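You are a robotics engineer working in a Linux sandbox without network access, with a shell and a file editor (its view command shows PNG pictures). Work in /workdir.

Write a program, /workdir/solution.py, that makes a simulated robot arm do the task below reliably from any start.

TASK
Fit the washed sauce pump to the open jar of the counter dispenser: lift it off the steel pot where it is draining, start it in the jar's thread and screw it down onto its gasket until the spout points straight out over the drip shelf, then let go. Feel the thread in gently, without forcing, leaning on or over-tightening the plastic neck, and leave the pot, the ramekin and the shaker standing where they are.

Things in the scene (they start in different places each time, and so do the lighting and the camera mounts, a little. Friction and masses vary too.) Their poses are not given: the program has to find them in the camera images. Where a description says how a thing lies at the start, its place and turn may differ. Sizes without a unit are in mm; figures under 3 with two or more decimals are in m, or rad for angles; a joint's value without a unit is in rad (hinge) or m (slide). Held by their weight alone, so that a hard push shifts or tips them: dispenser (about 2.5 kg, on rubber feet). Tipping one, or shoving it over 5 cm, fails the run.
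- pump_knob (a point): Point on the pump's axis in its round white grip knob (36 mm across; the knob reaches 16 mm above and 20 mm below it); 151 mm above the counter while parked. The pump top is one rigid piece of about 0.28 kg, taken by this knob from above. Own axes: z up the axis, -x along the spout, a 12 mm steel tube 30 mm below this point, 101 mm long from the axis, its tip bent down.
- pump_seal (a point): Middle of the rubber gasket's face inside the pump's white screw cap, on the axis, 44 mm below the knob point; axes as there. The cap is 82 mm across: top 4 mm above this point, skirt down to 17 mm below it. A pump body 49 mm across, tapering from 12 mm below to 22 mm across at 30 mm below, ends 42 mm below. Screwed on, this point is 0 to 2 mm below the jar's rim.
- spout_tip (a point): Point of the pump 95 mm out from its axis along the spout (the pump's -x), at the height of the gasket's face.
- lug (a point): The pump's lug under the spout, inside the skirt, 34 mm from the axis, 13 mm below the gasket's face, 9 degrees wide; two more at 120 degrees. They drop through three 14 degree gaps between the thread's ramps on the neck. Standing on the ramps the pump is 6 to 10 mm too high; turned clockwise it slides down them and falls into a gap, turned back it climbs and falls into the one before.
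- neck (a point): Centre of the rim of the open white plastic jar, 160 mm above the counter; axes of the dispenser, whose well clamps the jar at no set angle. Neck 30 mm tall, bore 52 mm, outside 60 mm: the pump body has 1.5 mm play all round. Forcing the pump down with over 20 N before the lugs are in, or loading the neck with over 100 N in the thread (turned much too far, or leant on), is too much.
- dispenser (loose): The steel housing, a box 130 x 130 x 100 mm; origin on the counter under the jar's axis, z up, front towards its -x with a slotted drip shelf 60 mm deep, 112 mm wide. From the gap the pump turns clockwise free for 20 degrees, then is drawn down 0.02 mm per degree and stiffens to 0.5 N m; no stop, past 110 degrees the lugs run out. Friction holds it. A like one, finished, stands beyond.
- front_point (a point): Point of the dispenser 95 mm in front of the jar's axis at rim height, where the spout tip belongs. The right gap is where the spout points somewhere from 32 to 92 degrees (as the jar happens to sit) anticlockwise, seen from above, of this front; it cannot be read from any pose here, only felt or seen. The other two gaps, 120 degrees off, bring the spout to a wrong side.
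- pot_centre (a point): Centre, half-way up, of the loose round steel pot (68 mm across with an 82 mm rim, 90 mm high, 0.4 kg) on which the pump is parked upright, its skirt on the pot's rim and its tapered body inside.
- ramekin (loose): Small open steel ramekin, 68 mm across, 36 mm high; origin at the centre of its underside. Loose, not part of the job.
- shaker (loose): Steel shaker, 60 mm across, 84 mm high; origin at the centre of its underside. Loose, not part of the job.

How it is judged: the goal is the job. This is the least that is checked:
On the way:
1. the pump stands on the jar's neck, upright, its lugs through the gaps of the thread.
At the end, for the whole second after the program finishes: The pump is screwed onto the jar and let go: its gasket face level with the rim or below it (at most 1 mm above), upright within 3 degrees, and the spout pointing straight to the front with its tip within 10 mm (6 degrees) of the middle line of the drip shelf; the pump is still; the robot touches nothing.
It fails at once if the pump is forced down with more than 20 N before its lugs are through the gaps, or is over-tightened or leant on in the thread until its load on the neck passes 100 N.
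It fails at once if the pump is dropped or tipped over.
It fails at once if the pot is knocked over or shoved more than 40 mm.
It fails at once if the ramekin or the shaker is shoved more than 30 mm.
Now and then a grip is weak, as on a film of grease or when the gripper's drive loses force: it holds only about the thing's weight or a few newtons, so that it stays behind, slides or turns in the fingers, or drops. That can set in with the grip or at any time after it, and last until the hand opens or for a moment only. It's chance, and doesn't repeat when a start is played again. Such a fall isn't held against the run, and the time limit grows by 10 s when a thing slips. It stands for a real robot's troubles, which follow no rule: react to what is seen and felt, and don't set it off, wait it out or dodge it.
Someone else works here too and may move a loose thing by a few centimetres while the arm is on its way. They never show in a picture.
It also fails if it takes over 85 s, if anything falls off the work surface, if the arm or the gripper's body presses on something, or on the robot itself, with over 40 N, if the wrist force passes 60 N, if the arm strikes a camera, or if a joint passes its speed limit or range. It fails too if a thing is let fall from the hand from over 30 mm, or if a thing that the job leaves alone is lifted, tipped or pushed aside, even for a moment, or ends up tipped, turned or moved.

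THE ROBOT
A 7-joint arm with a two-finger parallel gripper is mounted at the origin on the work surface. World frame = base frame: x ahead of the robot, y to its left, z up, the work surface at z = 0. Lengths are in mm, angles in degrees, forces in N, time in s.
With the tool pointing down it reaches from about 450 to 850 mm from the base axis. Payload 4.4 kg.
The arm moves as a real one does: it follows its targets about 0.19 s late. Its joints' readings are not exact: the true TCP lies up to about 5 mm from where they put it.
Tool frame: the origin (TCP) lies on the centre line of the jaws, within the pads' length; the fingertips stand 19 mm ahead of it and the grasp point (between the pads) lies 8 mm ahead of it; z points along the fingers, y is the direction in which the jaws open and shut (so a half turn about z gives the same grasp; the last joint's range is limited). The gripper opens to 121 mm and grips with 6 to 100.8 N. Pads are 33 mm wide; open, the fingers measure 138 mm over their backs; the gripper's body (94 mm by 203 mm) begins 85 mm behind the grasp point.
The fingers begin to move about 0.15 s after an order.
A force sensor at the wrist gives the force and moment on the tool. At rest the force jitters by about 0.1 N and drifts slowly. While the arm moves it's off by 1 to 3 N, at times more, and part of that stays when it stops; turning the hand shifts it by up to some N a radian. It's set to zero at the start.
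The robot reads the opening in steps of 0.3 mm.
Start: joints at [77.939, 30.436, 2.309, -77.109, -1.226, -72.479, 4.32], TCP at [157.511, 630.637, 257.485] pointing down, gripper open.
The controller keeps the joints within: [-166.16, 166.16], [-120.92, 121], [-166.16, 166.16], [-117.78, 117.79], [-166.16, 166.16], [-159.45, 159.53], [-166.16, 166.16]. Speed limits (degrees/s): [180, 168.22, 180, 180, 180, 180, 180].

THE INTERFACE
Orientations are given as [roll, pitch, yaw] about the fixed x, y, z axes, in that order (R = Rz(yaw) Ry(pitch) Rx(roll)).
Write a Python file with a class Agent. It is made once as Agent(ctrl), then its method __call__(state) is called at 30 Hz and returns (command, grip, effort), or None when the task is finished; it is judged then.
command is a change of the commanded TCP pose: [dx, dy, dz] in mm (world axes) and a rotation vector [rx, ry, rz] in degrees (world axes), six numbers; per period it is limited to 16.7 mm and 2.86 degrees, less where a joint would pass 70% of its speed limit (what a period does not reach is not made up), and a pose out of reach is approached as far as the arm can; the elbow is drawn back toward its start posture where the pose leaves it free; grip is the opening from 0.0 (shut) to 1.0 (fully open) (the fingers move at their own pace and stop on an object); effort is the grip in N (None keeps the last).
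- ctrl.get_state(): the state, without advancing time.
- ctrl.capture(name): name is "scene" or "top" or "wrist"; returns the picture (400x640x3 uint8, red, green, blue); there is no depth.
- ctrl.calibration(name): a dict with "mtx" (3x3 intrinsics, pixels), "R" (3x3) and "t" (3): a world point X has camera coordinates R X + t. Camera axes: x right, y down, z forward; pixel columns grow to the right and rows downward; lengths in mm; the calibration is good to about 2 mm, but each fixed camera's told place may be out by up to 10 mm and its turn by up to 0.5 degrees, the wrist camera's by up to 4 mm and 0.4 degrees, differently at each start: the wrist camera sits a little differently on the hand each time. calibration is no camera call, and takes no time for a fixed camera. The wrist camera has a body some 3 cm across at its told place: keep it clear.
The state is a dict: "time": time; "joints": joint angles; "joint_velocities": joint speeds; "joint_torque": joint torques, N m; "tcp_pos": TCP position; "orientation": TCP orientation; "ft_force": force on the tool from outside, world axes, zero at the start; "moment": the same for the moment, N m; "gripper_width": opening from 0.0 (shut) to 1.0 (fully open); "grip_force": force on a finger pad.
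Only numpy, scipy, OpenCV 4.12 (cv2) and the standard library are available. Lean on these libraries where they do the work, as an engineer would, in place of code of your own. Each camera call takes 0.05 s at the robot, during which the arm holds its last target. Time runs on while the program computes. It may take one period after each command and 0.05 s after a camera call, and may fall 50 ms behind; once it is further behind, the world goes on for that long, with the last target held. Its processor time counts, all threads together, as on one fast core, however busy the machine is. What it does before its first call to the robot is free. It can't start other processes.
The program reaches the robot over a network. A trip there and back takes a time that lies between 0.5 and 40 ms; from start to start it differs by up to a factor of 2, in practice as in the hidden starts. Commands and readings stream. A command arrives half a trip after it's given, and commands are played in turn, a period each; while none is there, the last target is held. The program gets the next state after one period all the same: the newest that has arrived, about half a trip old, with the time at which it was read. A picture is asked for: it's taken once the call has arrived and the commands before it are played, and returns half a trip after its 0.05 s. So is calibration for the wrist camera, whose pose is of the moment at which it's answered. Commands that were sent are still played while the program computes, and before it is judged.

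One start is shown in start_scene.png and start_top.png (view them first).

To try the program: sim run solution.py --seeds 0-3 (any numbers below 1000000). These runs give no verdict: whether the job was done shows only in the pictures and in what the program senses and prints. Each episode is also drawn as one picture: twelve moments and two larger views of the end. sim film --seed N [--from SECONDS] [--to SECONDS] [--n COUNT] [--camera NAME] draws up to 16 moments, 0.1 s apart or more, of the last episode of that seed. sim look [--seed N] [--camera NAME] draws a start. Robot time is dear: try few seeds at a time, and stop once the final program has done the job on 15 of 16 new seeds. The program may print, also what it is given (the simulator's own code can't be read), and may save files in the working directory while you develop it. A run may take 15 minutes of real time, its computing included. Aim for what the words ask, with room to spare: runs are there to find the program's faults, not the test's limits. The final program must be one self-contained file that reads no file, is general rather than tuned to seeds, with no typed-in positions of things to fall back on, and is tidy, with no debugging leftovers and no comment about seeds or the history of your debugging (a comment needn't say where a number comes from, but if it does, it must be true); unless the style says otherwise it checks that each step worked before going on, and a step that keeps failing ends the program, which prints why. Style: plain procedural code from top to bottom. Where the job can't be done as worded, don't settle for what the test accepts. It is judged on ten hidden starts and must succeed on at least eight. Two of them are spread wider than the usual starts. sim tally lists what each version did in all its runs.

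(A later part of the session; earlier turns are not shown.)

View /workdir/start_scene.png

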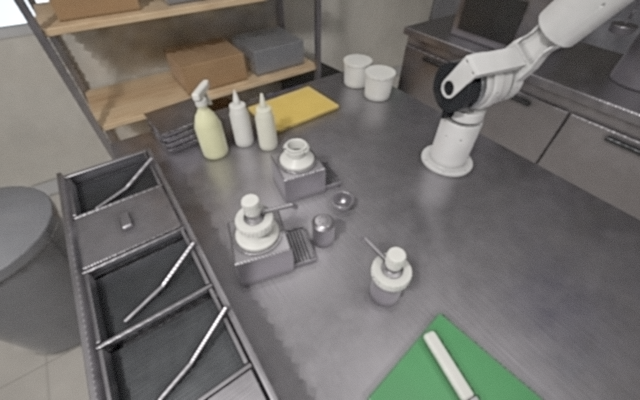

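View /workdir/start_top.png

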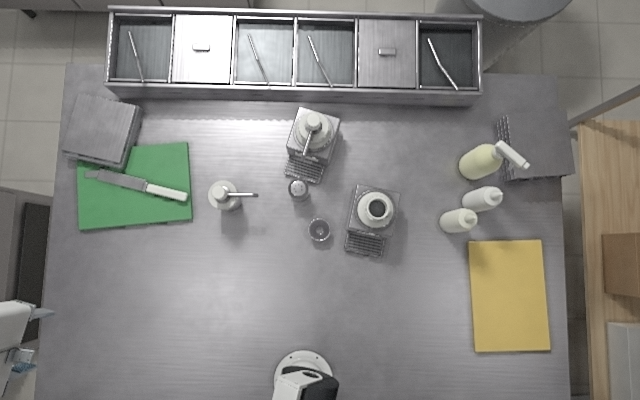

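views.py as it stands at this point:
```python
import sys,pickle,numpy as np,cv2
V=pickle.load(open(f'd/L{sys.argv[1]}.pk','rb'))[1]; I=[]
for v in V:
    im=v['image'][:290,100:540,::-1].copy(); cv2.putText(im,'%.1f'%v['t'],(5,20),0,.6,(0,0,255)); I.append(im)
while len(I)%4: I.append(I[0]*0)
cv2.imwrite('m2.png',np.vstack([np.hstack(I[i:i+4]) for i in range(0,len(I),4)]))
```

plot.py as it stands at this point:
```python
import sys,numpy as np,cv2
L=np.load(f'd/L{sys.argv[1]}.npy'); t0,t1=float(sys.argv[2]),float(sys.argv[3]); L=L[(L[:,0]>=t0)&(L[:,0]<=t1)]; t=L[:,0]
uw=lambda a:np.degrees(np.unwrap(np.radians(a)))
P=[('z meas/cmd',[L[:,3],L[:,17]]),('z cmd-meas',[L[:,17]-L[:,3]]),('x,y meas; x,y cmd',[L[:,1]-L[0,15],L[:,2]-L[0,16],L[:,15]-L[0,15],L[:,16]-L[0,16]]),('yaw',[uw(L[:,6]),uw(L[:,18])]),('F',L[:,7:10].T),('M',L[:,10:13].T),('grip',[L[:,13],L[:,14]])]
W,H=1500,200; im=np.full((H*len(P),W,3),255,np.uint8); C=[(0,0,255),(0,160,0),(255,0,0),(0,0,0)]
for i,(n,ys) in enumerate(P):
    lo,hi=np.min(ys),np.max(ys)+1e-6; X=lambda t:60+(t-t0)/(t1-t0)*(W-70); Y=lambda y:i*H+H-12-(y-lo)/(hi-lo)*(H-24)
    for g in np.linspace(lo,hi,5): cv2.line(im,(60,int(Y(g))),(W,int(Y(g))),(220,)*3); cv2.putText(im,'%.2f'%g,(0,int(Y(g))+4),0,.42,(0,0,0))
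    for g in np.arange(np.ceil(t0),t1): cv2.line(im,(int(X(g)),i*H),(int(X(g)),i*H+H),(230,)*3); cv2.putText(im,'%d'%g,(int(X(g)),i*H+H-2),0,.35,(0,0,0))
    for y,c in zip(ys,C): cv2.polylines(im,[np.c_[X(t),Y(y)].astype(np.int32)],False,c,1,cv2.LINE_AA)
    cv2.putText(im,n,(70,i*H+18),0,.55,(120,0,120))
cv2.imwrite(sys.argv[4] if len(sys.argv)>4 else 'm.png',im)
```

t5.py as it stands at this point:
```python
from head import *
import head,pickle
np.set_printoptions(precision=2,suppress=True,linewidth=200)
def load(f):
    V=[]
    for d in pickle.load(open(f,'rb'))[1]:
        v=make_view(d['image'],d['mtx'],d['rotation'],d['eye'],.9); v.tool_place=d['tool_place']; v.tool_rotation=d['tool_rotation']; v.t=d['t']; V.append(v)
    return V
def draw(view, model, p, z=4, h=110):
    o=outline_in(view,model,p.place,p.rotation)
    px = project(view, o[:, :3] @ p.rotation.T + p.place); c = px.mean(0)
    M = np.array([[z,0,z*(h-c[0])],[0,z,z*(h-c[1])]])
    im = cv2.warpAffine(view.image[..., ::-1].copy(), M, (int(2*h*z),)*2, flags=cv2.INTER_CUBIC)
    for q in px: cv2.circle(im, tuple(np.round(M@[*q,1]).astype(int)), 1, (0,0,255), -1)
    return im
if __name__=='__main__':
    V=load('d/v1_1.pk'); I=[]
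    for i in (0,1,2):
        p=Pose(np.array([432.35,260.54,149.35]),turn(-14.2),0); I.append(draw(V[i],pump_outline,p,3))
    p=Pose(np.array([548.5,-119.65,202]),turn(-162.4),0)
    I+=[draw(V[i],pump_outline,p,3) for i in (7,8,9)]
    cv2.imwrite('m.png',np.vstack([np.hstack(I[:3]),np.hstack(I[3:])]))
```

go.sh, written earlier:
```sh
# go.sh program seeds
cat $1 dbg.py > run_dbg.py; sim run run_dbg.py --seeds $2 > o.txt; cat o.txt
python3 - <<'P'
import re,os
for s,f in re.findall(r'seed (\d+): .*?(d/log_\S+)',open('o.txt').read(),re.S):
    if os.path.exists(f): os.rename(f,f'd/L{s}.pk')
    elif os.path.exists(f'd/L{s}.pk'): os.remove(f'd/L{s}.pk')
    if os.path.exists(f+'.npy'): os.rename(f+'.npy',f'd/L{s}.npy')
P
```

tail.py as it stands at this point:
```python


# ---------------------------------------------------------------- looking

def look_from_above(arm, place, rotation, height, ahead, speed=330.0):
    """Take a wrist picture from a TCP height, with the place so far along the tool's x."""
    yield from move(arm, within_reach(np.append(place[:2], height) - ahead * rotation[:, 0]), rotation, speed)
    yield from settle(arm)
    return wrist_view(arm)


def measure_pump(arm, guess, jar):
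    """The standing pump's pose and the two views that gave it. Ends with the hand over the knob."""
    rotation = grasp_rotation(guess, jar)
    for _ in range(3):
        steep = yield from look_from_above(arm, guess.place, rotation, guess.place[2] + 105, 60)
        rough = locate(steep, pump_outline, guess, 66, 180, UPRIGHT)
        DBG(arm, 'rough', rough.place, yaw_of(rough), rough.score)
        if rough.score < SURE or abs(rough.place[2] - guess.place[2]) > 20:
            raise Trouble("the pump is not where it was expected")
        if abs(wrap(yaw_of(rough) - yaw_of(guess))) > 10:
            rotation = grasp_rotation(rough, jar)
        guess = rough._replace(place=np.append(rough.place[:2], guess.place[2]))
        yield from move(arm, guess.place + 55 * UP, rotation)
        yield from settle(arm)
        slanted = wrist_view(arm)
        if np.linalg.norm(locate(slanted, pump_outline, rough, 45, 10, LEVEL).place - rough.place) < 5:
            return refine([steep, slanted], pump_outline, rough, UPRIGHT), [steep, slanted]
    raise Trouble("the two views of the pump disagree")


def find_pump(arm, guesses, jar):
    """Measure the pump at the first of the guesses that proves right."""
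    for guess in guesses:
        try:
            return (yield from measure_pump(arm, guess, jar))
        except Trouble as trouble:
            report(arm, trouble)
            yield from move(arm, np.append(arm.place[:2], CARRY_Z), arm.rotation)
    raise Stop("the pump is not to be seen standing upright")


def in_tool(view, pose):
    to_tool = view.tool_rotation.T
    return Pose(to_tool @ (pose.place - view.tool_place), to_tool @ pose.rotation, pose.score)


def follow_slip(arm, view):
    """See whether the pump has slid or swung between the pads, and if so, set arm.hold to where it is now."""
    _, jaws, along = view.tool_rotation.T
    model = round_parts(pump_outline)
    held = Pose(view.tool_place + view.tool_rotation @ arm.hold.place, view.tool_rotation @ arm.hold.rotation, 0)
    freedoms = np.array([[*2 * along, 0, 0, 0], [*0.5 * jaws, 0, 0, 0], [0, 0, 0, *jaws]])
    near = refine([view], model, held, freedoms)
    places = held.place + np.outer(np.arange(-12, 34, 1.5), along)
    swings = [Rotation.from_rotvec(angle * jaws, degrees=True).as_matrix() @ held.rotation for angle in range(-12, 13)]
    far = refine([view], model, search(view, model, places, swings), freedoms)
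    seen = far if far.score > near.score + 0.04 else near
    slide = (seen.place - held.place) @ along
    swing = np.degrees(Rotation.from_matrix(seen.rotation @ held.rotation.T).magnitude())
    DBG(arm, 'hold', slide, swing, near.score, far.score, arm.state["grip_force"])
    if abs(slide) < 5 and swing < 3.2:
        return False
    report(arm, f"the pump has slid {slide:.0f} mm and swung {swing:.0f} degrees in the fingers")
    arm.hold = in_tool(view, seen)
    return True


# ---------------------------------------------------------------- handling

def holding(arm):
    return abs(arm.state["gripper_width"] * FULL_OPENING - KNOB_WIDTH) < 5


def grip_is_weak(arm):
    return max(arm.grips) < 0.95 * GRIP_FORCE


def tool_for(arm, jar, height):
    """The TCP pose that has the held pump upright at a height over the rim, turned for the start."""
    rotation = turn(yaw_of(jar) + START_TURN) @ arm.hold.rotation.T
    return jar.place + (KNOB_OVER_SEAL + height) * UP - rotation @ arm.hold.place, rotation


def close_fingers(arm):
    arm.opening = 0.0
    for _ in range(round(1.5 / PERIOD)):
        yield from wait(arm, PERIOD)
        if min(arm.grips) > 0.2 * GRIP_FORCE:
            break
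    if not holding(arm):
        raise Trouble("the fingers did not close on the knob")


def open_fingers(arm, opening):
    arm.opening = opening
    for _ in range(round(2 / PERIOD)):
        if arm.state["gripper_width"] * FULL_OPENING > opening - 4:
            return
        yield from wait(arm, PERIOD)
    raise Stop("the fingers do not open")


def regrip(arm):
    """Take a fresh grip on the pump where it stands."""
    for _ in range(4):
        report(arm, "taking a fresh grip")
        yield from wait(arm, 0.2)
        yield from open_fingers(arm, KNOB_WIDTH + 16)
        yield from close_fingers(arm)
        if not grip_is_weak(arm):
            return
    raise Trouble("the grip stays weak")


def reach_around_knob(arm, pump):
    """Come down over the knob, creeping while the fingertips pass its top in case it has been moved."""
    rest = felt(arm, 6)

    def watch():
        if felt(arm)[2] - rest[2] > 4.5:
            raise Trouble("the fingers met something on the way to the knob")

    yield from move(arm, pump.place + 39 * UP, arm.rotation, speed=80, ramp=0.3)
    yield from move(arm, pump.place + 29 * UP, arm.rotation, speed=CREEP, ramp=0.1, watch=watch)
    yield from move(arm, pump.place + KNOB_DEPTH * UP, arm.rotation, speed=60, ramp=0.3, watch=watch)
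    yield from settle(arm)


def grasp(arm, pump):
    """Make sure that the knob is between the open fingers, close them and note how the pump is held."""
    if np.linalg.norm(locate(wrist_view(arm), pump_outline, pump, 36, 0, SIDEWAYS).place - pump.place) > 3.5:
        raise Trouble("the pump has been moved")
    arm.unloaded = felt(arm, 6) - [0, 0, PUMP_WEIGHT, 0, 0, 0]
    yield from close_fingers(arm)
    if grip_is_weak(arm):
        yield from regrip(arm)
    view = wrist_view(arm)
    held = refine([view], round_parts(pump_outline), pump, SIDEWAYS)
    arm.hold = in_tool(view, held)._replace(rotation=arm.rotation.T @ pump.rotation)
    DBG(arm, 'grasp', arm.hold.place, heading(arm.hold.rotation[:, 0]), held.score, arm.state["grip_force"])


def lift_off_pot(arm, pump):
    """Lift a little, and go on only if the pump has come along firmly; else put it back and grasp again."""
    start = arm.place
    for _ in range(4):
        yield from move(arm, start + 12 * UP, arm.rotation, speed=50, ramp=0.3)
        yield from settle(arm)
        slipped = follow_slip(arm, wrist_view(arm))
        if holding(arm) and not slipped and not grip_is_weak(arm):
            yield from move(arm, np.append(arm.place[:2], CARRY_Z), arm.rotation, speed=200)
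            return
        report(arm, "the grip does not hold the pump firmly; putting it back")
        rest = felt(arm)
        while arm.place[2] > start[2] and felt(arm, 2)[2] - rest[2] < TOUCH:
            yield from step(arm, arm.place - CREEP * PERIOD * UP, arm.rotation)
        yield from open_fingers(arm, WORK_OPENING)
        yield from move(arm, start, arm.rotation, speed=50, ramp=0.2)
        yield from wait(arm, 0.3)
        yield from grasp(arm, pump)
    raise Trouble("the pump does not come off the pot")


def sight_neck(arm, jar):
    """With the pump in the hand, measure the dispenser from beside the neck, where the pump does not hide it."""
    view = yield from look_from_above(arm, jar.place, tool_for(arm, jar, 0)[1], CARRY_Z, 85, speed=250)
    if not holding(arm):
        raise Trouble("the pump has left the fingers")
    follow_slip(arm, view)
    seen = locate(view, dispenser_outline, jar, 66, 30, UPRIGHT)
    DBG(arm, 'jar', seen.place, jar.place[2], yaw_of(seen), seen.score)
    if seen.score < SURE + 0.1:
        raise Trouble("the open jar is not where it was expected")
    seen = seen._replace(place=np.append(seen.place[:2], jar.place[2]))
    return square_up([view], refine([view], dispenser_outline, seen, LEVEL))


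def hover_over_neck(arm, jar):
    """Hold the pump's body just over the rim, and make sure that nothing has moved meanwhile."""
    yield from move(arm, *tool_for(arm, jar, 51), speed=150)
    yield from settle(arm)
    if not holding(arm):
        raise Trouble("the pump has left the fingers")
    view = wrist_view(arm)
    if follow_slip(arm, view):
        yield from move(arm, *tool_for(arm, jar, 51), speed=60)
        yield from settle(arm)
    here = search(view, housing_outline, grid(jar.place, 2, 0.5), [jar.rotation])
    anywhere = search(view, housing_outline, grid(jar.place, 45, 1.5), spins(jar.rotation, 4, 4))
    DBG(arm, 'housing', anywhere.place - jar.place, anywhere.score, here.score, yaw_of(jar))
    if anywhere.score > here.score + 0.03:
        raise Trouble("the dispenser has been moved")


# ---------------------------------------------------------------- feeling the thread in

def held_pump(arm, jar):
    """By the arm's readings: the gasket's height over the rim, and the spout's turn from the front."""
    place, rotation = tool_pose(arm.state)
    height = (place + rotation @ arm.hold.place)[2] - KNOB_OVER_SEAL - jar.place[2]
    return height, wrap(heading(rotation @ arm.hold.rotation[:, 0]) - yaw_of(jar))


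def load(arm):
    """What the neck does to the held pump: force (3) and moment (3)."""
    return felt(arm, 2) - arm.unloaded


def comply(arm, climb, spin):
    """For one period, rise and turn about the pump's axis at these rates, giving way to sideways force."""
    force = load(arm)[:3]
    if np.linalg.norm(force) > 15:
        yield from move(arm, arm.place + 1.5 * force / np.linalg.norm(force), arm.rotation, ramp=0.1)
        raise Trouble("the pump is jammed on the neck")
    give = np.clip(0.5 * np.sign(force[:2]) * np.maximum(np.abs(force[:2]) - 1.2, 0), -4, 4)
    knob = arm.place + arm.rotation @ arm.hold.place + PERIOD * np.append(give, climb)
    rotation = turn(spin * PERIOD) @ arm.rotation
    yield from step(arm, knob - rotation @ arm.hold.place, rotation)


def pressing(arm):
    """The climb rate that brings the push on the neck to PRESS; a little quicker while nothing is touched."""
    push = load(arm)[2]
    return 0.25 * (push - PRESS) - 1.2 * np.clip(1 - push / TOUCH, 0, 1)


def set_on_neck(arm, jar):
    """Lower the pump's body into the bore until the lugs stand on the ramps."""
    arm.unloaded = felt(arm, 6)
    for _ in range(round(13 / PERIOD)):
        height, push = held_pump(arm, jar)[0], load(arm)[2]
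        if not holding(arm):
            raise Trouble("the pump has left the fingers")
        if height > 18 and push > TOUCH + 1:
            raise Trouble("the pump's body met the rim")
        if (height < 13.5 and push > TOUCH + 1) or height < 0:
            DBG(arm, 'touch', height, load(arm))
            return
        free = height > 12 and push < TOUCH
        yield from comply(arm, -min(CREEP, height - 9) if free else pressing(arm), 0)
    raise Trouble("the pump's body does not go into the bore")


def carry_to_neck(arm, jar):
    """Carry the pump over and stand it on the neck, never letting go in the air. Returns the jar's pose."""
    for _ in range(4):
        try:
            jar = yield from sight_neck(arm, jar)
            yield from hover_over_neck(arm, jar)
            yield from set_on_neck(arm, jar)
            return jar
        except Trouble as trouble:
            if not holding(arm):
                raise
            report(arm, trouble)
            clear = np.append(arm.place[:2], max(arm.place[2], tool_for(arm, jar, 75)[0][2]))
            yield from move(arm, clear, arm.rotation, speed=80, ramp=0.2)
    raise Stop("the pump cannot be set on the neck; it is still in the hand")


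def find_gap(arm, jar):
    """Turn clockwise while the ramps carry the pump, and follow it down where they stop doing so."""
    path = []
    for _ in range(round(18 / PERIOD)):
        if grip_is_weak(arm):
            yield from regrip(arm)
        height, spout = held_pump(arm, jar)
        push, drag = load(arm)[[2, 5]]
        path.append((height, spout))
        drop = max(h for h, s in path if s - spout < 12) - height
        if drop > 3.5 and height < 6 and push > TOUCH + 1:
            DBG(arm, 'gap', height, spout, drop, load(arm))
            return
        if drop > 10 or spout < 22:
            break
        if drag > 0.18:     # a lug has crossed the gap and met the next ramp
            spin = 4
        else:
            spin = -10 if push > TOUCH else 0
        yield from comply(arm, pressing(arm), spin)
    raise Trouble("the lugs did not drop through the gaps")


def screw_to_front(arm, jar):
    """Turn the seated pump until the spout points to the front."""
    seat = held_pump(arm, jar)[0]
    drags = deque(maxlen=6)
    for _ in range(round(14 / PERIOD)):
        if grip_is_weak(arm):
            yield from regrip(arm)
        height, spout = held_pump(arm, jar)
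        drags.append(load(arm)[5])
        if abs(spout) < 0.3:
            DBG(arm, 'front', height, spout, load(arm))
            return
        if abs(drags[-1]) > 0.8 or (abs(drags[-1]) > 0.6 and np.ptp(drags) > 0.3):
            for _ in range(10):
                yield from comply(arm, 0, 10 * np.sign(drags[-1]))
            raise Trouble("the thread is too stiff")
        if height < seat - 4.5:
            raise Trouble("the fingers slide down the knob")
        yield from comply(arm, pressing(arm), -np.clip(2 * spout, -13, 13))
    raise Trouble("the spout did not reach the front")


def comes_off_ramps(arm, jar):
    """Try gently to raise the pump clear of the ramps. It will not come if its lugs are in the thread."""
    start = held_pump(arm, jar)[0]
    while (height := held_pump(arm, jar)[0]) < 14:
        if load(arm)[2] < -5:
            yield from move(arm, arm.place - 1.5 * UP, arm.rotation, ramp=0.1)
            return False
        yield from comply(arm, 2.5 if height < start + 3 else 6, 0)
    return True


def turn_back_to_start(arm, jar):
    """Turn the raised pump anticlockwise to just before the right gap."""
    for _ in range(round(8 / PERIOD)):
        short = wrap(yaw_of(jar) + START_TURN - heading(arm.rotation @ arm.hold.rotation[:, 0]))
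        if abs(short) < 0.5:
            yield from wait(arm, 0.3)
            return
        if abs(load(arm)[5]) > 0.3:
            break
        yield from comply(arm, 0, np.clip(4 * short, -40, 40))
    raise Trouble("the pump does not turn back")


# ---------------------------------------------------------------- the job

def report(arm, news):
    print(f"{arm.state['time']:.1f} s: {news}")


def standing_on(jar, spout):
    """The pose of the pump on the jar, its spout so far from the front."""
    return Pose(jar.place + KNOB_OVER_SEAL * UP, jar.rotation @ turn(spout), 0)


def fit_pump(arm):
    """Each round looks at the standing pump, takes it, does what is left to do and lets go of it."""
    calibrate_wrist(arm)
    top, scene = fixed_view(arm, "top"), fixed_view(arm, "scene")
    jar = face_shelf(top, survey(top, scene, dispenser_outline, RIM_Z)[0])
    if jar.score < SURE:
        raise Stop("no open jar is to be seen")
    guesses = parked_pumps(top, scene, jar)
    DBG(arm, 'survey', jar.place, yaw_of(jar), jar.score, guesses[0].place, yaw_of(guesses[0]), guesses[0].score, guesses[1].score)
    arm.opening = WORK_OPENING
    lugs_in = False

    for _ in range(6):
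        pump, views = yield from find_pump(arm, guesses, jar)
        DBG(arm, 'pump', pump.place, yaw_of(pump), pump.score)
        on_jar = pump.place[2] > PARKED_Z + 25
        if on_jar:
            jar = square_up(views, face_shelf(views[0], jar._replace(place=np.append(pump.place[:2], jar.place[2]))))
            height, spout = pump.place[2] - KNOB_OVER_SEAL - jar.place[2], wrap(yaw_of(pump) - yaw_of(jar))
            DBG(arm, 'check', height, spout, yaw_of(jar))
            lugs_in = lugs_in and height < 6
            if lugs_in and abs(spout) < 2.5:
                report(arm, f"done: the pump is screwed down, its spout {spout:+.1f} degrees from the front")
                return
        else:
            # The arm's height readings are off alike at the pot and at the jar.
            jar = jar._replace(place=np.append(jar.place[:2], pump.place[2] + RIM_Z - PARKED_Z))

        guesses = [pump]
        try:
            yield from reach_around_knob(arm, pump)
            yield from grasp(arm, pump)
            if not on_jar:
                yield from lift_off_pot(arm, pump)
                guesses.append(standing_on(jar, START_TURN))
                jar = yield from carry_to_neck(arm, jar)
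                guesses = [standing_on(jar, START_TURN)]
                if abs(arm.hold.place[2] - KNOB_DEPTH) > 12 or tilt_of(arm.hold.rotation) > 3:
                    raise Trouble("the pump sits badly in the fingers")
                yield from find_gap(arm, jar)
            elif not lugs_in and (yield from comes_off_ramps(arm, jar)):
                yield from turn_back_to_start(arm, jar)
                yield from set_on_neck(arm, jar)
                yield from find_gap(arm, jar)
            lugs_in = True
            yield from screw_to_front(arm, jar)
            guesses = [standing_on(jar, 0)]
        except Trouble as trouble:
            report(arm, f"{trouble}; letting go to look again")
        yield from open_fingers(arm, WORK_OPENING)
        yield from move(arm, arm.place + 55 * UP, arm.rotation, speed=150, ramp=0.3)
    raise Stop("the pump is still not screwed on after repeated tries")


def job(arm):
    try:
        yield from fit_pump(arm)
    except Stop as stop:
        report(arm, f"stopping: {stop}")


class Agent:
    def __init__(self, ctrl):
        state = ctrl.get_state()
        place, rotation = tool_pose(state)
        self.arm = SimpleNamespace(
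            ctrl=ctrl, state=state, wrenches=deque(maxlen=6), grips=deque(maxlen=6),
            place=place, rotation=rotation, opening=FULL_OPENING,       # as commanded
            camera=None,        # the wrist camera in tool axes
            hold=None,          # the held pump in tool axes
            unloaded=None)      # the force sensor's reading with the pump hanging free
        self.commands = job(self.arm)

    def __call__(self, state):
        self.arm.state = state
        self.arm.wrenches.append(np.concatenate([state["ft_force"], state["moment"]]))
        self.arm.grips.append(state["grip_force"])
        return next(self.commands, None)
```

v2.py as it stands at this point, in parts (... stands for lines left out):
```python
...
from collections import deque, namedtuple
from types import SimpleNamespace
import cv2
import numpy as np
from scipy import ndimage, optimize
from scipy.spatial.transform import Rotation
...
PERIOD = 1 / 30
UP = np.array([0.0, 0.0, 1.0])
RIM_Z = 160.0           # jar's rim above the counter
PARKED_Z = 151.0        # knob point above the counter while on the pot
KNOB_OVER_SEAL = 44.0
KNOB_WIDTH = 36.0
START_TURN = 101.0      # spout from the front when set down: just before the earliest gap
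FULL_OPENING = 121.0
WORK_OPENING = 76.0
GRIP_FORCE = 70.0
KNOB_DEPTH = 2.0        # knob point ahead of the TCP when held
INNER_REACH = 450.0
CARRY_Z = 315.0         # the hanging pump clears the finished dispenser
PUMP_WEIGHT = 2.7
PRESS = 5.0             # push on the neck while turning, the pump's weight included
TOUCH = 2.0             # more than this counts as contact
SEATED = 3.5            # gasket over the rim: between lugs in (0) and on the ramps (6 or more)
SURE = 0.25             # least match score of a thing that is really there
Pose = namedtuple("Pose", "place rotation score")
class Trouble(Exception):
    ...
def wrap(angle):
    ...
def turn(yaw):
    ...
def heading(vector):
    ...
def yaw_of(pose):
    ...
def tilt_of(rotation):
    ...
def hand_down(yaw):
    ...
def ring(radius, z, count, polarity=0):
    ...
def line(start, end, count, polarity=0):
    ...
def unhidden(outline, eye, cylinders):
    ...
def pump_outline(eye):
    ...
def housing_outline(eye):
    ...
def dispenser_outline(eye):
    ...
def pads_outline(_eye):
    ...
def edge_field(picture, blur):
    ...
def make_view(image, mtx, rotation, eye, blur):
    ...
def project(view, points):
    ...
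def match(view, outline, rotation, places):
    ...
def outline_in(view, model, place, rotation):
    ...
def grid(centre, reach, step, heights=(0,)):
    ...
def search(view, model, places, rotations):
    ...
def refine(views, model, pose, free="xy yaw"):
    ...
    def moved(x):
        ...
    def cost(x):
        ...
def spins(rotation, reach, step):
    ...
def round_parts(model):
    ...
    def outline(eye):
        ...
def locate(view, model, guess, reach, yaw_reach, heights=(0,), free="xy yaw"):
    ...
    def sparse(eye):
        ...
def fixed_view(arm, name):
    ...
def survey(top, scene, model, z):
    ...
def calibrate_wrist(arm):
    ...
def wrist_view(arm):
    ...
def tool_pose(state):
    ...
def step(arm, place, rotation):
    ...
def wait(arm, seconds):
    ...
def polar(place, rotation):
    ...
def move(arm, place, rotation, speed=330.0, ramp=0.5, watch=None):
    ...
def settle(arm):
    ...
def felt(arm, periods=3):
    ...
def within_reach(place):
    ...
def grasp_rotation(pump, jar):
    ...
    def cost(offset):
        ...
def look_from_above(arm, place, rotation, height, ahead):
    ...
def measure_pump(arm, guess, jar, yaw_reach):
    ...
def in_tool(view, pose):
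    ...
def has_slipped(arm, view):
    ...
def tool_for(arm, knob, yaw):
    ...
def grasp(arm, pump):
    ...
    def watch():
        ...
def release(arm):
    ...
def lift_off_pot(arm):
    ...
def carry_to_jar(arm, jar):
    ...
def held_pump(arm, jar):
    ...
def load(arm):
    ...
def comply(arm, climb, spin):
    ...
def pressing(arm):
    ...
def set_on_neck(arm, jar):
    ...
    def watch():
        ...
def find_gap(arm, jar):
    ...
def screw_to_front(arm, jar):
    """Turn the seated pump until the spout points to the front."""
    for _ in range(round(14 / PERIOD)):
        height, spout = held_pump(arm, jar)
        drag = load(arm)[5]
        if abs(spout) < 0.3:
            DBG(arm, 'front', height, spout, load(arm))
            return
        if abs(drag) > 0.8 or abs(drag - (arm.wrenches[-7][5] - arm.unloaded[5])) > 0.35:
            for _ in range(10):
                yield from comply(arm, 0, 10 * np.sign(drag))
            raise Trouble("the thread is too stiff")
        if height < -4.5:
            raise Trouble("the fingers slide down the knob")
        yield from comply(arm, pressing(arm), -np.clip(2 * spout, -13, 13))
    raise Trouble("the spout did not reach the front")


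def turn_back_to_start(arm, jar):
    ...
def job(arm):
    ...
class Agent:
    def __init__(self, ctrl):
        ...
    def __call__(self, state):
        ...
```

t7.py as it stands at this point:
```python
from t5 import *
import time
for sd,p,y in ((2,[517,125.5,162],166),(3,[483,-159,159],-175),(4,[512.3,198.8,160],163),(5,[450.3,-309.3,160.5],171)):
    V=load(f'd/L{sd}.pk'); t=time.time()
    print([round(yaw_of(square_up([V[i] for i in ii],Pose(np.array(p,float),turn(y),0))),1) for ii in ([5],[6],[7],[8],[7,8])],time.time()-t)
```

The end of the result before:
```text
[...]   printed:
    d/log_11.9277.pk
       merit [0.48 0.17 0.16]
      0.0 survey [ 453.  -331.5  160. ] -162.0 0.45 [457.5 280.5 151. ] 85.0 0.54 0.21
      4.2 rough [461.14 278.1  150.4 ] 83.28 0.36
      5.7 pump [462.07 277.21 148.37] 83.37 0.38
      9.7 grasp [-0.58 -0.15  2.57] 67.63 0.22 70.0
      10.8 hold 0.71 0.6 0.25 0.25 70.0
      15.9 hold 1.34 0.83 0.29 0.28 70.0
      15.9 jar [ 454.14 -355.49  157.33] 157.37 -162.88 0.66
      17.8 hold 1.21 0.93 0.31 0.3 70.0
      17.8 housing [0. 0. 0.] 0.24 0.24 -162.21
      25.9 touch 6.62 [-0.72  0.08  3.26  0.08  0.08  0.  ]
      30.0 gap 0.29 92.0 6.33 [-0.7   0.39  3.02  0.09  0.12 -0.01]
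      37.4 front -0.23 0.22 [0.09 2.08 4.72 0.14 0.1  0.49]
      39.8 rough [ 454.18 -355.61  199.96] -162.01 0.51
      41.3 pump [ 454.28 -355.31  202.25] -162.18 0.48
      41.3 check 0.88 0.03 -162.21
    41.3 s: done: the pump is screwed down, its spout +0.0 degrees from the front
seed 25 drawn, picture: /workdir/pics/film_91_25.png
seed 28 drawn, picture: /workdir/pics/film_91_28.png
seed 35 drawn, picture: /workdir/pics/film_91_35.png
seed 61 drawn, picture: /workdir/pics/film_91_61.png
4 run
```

```bash
cd /workdir; python3 views.py 35
cat > injA.py <<'E'

# blind offsets: knob 26 mm along the jaws once, jar 24 mm once, then jar 4 mm
_n={'r':0,'h':0}; _r=reach_around_knob; _h=hover_over_neck
def reach_around_knob(arm,pump):
    _n['r']+=1
    if _n['r']==1:
        pump=pump._replace(place=pump.place+28*arm.rotation[:,1]); yield from move(arm,pump.place+55*UP,arm.rotation); yield from settle(arm)
    yield from _r(arm,pump)
def hover_over_neck(arm,jar):
    _n['h']+=1; yield from _h(arm,jar)
    yield from move(arm,arm.place+([17,17,0] if _n['h']==1 else [-3,3,0]),arm.rotation); yield from settle(arm)
E
cat > injB.py <<'E'

# weak drive at several moments, and one forced failure on the ramps
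_s=step; _w={'lift':0,'gap':0,'screw':0}; _weak=[None]
def step(arm,p,r):
    if arm.opening>0 and _weak[0] and arm.state['time']>_weak[0]: _weak[0]=None
    for c,o,e in _s(arm,p,r): yield c,o,(8. if _weak[0] and arm.state['time']>_weak[0] else e)
_l=lift_off_pot; _g=find_gap; _sc=screw_to_front
def lift_off_pot(arm,pump):
    _weak[0]=arm.state['time']+.3; yield from _l(arm,pump)
def find_gap(arm,jar):
    _w['gap']+=1
    if _w['gap']==1:
        for i in range(30): yield from comply(arm,pressing(arm),-10)
        raise Trouble('injected')
    _weak[0]=arm.state['time']+1.5; yield from _g(arm,jar)
def screw_to_front(arm,jar):
    _weak[0]=arm.state['time']+2.5; yield from _sc(arm,jar)
E
cat v5.py injA.py > a.py; bash go.sh a.py 14 | cut -c1-200; cp d/L14.npy d/L914.npy; cat v5.py injB.py > a.py; bash go.sh a.py 15 | cut -c1-200; python3 plot.py 914 6 50
```

View /workdir/m2.png

View /workdir/m.png

```text
seed 14: ran (57.17 s, 2.24 s of it while the program computed)
  peaks (forces smoothed over 0.04 s; joint_speed as a share of its limit): {'wrist_N': 16.96, 'joint_speed': 0.23}
  printed:
    d/log_39.2492.pk
       merit [0.46 0.22 0.2 ]
      0.0 survey [ 480. -273.  160.] -165.0 0.49 [469.5 259.5 151. ] 35.0 0.49 0.25
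      4.4 rough [475.16 249.12 148.66] 30.28 0.54
      5.8 pump [475.41 248.98 149.95] 30.48 0.51
    8.1 s: the fingers met something on the way to the knob; letting go to look again
      10.0 rough [474.89 249.18 150.6 ] 30.46 0.55
      11.5 pump [475.02 249.08 150.63] 30.62 0.51
      15.4 grasp [-0.54 -0.06  2.7 ] 65.86 0.32 69.99
      16.6 hold 3.83 0.96 0.3 0.31 69.98
      21.3 hold 3.32 0.17 0.4 0.4 69.98
      21.3 jar [ 479.33 -284.49  157.48] 159.63 -165.95 0.69
      23.3 hold 3.09 0.17 0.39 0.39 69.98
      23.3 housing [0. 0. 0.] 0.28 0.28 -165.87
    26.1 s: the pump's body met the rim
      28.1 hold 0.95 0.13 0.39 0.39 69.98
      28.1 jar [ 479.38 -284.21  157.8 ] 159.63 -165.73 0.7
      30.1 hold 0.79 0.1 0.39 0.39 69.98
      30.1 housing [0. 0. 0.] 0.29 0.3 -165.71
      36.7 touch 12.77 [ 1.82 -4.66  3.07 -1.41 -0.5  -0.03]
      48.1 gap 0.19 43.0 6.43 [ 0.61  1.37  3.01  0.34 -0.1  -0.04]
      51.7 front 0.03 0.25 [ 0.83  0.1   8.3  -0.16 -0.26  0.11]
      54.1 rough [ 479.67 -284.81  202.31] -165.87 0.5
      55.6 pump [ 478.45 -283.94  202.45] -165.36 0.47
      55.6 check -1.18 0.36 -165.71
    55.6 s: done: the pump is screwed down, its spout +0.4 degrees from the front
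seed 14 drawn, picture: /workdir/pics/film_92_14.png
1 run
seed 15: ran (67.43 s, 2.06 s of it while the program computed)
  peaks (forces smoothed over 0.04 s; joint_speed as a share of its limit): {'wrist_N': 6.15, 'joint_speed': 0.18}
  printed:
    d/log_14.3648.pk
       merit [0.36 0.22 0.18]
      0.0 survey [502.5 174.  160. ] 162.0 0.53 [ 511.5 -321.   151. ] 140.0 0.43 0.25
      6.0 rough [ 511.59 -329.32  148.76] 139.88 0.43
      7.5 pump [ 511.45 -329.17  149.11] 139.78 0.38
      11.5 grasp [ 0.08 -0.39  2.7 ] 69.22 0.25 69.99
      12.7 hold 0.65 0.12 0.26 0.27 8.0
    12.7 s: the grip does not hold the pump firmly; putting it back
      16.1 grasp [ 0.08 -0.35  2.74] 69.22 0.26 69.99
      17.3 hold -0.38 0.23 0.29 0.29 69.98
      22.2 hold 1.7 0.62 0.31 0.32 69.98
      22.2 jar [503.53 168.31 156.08] 158.11 161.34 0.69
      24.2 hold 1.79 0.6 0.32 0.32 69.98
      24.2 housing [0. 0. 0.] 0.29 0.29 161.31
      32.2 touch 7.1 [-0.31  0.44  3.37 -0.06  0.13  0.01]
    33.2 s: injected; letting go to look again
      35.5 rough [503.6  168.02 206.8 ] -106.95 0.55
      37.0 pump [503.4  168.02 209.8 ] -107.02 0.51
      37.0 check 7.69 91.67 161.31
      41.0 grasp [-0.19 -0.16  2.72] 78.33 0.31 70.0
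      46.9 touch 7.89 [-0.69 -0.25  3.38 -0.03  0.17 -0.  ]
    48.6 s: taking a fresh grip
      56.3 gap 0.87 56.21 6.39 [-0.67 -0.65  3.21 -0.02  0.1  -0.01]
    59.0 s: taking a fresh grip
      62.0 front 0.51 0.26 [ 0.49 -0.23  5.36  0.05 -0.25  0.16]
      64.4 rough [504.34 168.04 201.01] 161.72 0.45
      65.9 pump [504.4  168.17 200.71] 161.43 0.43
      65.9 check -1.4 0.12 161.31
    65.9 s: done: the pump is screwed down, its spout +0.1 degrees from the front
seed 15 drawn, picture: /workdir/pics/film_93_15.png
1 run
```

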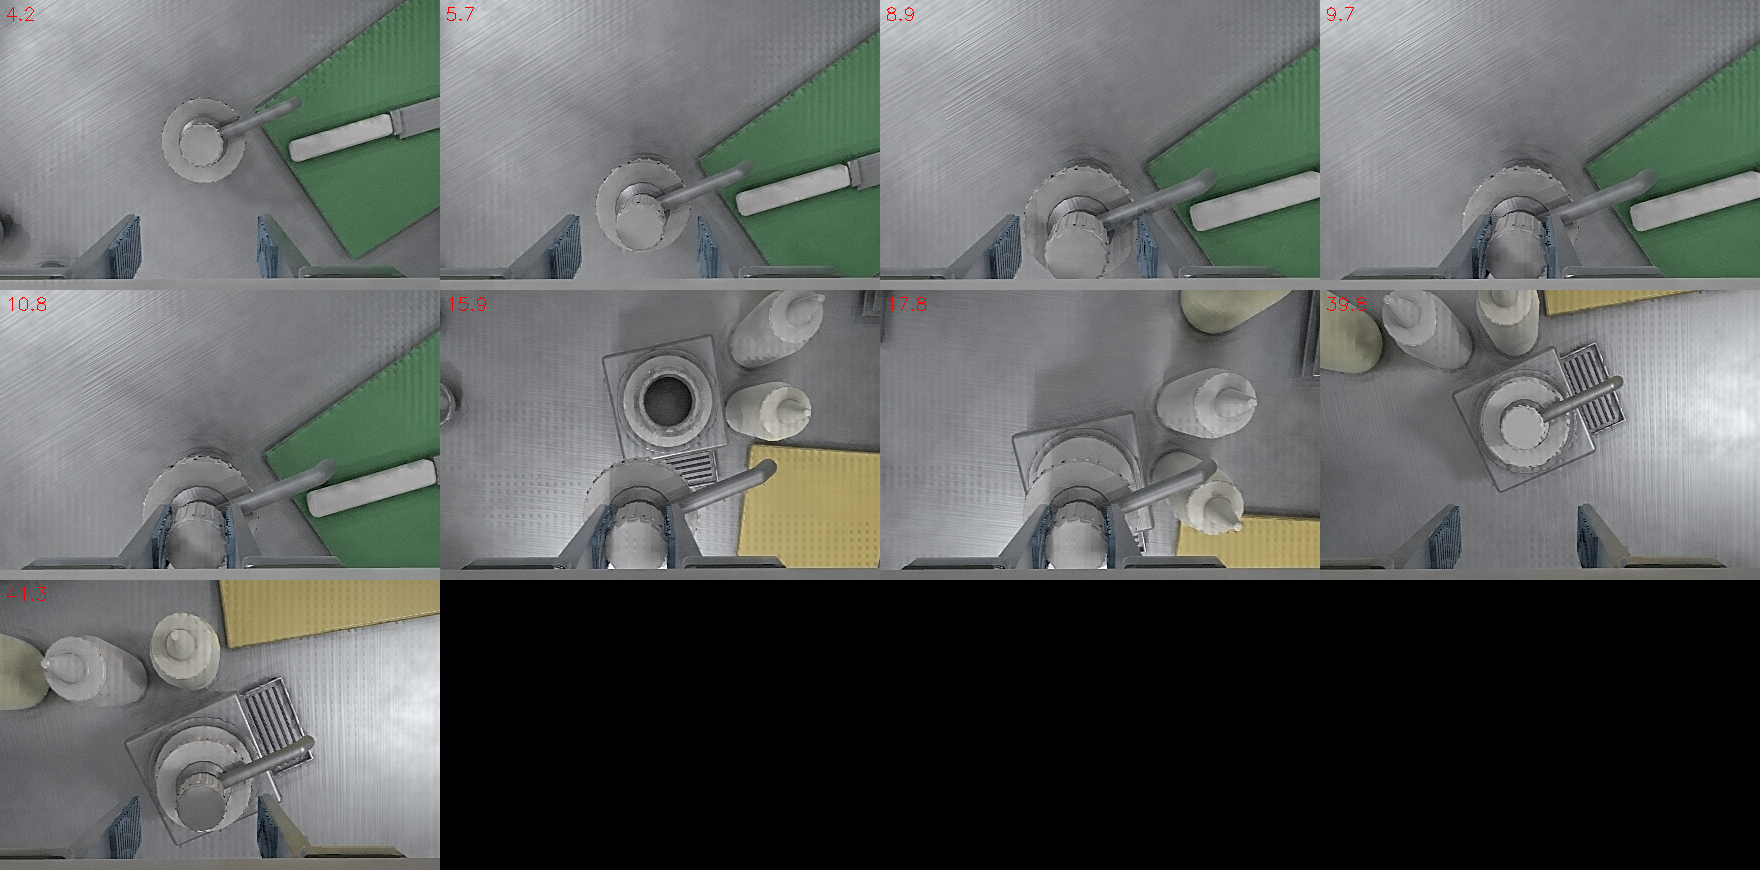

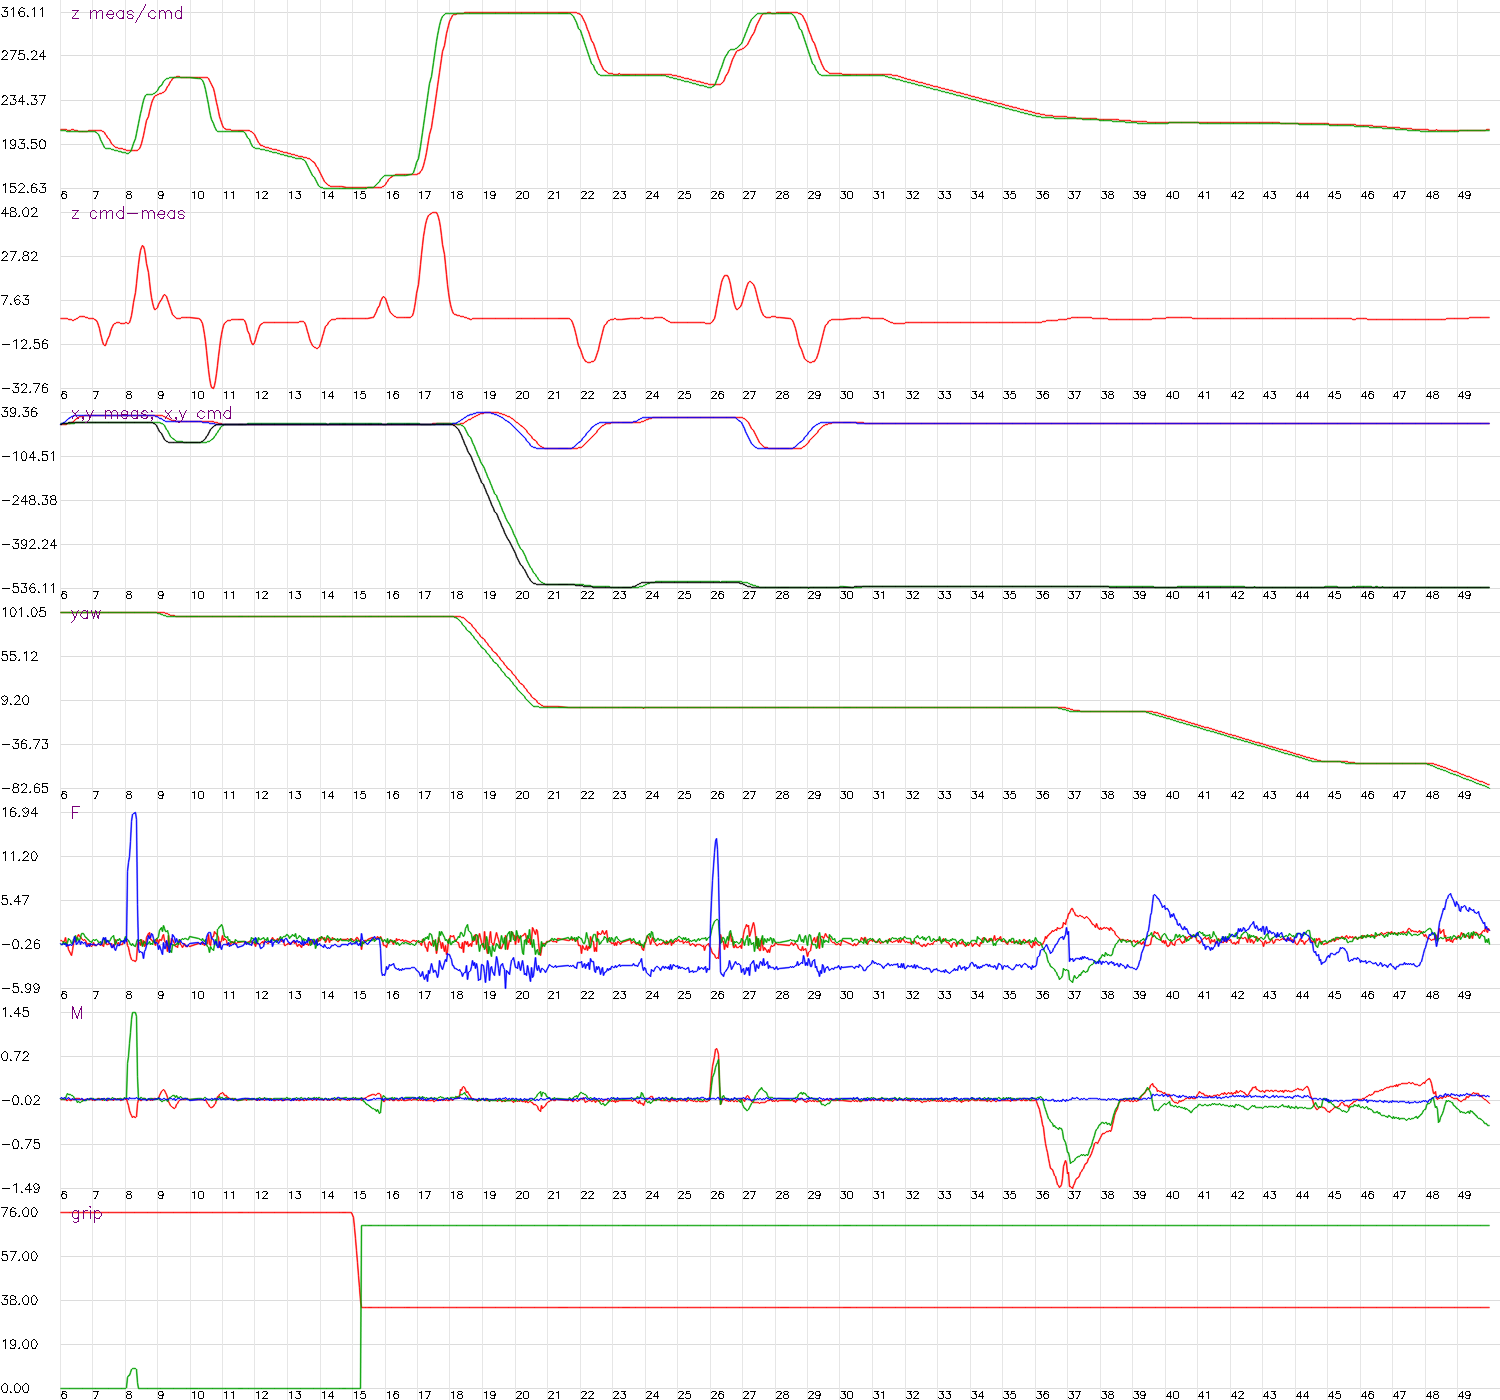

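```bash
cd /workdir; python3 - <<'E'
s=open('tail.py').read()
a=s.index('def set_on_neck'); b=s.index('def carry_to_neck')
s=s[:a]+'''def set_on_neck(arm, jar):
    """Lower the pump's body into the bore until the lugs stand on the ramps."""
    arm.unloaded = felt(arm, 6)
    for _ in range(round(14 / PERIOD)):
        height = held_pump(arm, jar)[0]
        push, sideways = load(arm)[2], np.hypot(*load(arm)[:2])
        if not holding(arm):
            raise Trouble("the pump has left the fingers")
        if height > 18 and push > TOUCH + 0.7:
            raise Trouble("the pump's body met the rim")
        # Higher up, a push with a sideways part is the bore guiding the taper, not yet the ramps.
        if height < 0 or (push > TOUCH + 1 and height < (13.5 if sideways < 2.5 else 9.5)):
            DBG(arm, 'touch', height, load(arm))
            return
        # Slowest where the body's end passes the rim and where the ramps are near.
        pace = np.interp(height, [12, 17, 36, 39, 47, 49], [3, CREEP, CREEP, 4.5, 4.5, CREEP])
        yield from comply(arm, -pace if height > 12 and push < TOUCH else pressing(arm), 0)
    raise Trouble("the pump's body does not go into the bore")


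'''+s[b:]
s=s.replace('''    drags = deque(maxlen=6)
''','').replace('drags.append(load(arm)[5])','drag = load(arm)[5]').replace('if abs(drags[-1]) > 0.8 or (abs(drags[-1]) > 0.6 and np.ptp(drags) > 0.3):','if abs(drag) > 0.8:').replace('np.sign(drags[-1])','np.sign(drag)')
s=s.replace('''letting go to look again")
''','''letting go to look again")
            guesses.sort(key=lambda guess: np.linalg.norm(guess.place[:2] - arm.place[:2]))
''')
s=s.replace('speed=80, ramp=0.2)','speed=60, ramp=0.1)')
open('tail.py','w').write(s)
E
cat head.py tail.py > v6.py; cat > t10.py <<'E'
from t5 import load
import v6 as m, numpy as np
from v6 import *
m.DBG=lambda *a:None; m.report=lambda *a:None
from t5 import load
np.set_printoptions(precision=1,suppress=True)
for sd in (25,28,35,42,49,50,59,61):
    V=load(f'd/L{sd}.pk'); g=V[3]
    p0=Pose(g.tool_place-2.7*UP,np.eye(3),0); h=in_tool(g,refine([g],round_parts(pump_outline),p0,SIDEWAYS)); out=[]
    for dz,sw in ((8,0),(20,0),(10,6),(0,-5)):
        Ry=Rotation.from_euler('y',sw,degrees=True).as_matrix()
        arm=SimpleNamespace(hold=Pose(h.place-[0,0,dz],Ry@h.rotation,0),state={'grip_force':0}); r=follow_slip(arm,V[5])
        out.append((int(r),round(arm.hold.place[2]-h.place[2],1),round(tilt_of(arm.hold.rotation),1)))
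    a,b=V[-2:]; c=Pose(b.tool_place-55.7*UP,turn(180),0); p=refine([a,b],pump_outline,locate(a,pump_outline,c,10,40,UPRIGHT),UPRIGHT)
    j=refine([a,b],housing_outline,Pose(p.place-44*UP,p.rotation,0),UPRIGHT)
    print(sd,np.array(out).ravel(),'pump z %.1f  rel housing %.1f'%(p.place[2],p.place[2]-44-j.place[2]))
E
python3 t10.py
```

```text
25 [1.  3.5 0.1 1.  3.2 0.1 1.  3.4 0.1 1.  3.4 0.1] pump z 202.8  rel housing 1.4
28 [1.  3.8 0.1 1.  8.4 4.1 1.  8.5 4.1 1.  4.  0. ] pump z 205.3  rel housing 2.2
35 [ 1.   1.7  1.4  1.   1.7  1.3  1.   1.7  1.4  1.  -2.5  0.9] pump z 202.2  rel housing 0.5
42 [ 1.  -3.   1.   1.   0.2  1.8  1.   0.4  1.7  1.   0.4  1.6] pump z 204.3  rel housing 1.9
49 [1.  2.9 0.4 1.  3.1 0.4 1.  2.9 0.2 1.  3.3 0.1] pump z 201.3  rel housing -1.5
50 [1.  3.1 1.8 1.  3.1 1.8 1.  3.2 2.  1.  1.3 1.3] pump z 204.9  rel housing 3.6
59 [ 0.  -8.   0.1  1.  -3.3  0.7  1.  -0.5  1.7  1.   3.4  0.4] pump z 203.9  rel housing 1.0
61 [1.  4.6 0.3 1.  4.6 0.3 1.  4.7 0.2 0.  0.  5.1] pump z 205.8  rel housing 3.1
```

```bash
cd /workdir; cat > t11.py <<'E'
from t5 import *
S=[]
for sd in (2,4,5,6,7,8,10,11,12,13,25,28,35,42,49,50,59,61):
    V=load(f'd/L{sd}.pk'); S.append((V[3],V[4:7]))
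def mk(rc,rk,rl,n=(64,32,24,12,20),mask=True):
    def f(eye):
        P=[ring(r,z,k) for r,z,k in zip((rc,rk,rc,rk,rl),(-40,16,-61,-20,-38),n) if k]
        return unhidden(np.vstack(P),eye,[(rk,-20,16),(rc,-61,-40)])
    return f
def ev(model):
    E=[]
    for g,vs in S:
        p0=Pose(g.tool_place-2.7*UP,np.eye(3),0); p=refine([g],model,p0,SIDEWAYS); hp=g.tool_rotation.T@(p.place-g.tool_place); hr=g.tool_rotation.T
        for v in vs:
            _,jaws,along=v.tool_rotation.T; held=Pose(v.tool_place+v.tool_rotation@hp,v.tool_rotation@hr,0)
            fr=np.array([[*2*along,0,0,0],[*.5*jaws,0,0,0],[0,0,0,*jaws]])
            pl=held.place+np.outer(np.arange(-12.7,34,1.5),along); sw=[Rotation.from_rotvec(a*jaws,degrees=True).as_matrix()@held.rotation for a in np.arange(-12.5,13)]
            f=refine([v],model,search(v,model,pl,sw),fr)
            E.append(((f.place-held.place)@along,Rotation.from_matrix(f.rotation@held.rotation.T).as_rotvec(degrees=True)@jaws,f.score))
    E=np.array(E); return E.mean(0),E.std(0)[:2],abs(E).max(0)[:2]
for a in [(41,17.4,24.5),(40.7,17.2,24.3),(40.7,17,24),(40.7,17.2,25),(40.7,17.2,23.8),(40.7,17.2,24.3,(64,32,0,12,20)),(40.7,17.2,24.3,(64,48,0,0,40)),(40.7,17.2,24.3,(96,64,0,0,0)),(40.7,17.2,24.3,(96,64,0,32,48)),(40.7,17.6,24.3,(96,64,0,32,48))]: print(a,*ev(mk(*a)))
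E
python3 t11.py
```

```text
(41, 17.4, 24.5) [ 1.21 -0.31  0.33] [2.07 1.13] [8.08 4.55]
(40.7, 17.2, 24.3) [ 0.38 -0.28  0.33] [2.25 1.12] [7.61 4.27]
(40.7, 17, 24) [ 0.52 -0.34  0.33] [2.54 1.18] [8.75 3.97]
(40.7, 17.2, 25) [ 0.6  -0.35  0.32] [2.19 0.96] [7.83 3.02]
(40.7, 17.2, 23.8) [ 0.39 -0.27  0.33] [2.23 1.3 ] [7.67 4.29]
(40.7, 17.2, 24.3, (64, 32, 0, 12, 20)) [ 0.66 -0.16  0.34] [2.18 1.4 ] [7.48 4.91]
(40.7, 17.2, 24.3, (64, 48, 0, 0, 40)) [ 0.64 -0.27  0.34] [2.3  0.79] [8.2 2.8]
(40.7, 17.2, 24.3, (96, 64, 0, 0, 0)) [ 3.78 -0.22  0.31] [8.25 2.18] [33.64  6.27]
(40.7, 17.2, 24.3, (96, 64, 0, 32, 48)) [ 0.35 -0.25  0.35] [1.9 0.7] [5.85 3.06]
(40.7, 17.6, 24.3, (96, 64, 0, 32, 48)) [ 0.72 -0.3   0.33] [2.38 0.92] [8.22 2.75]
```

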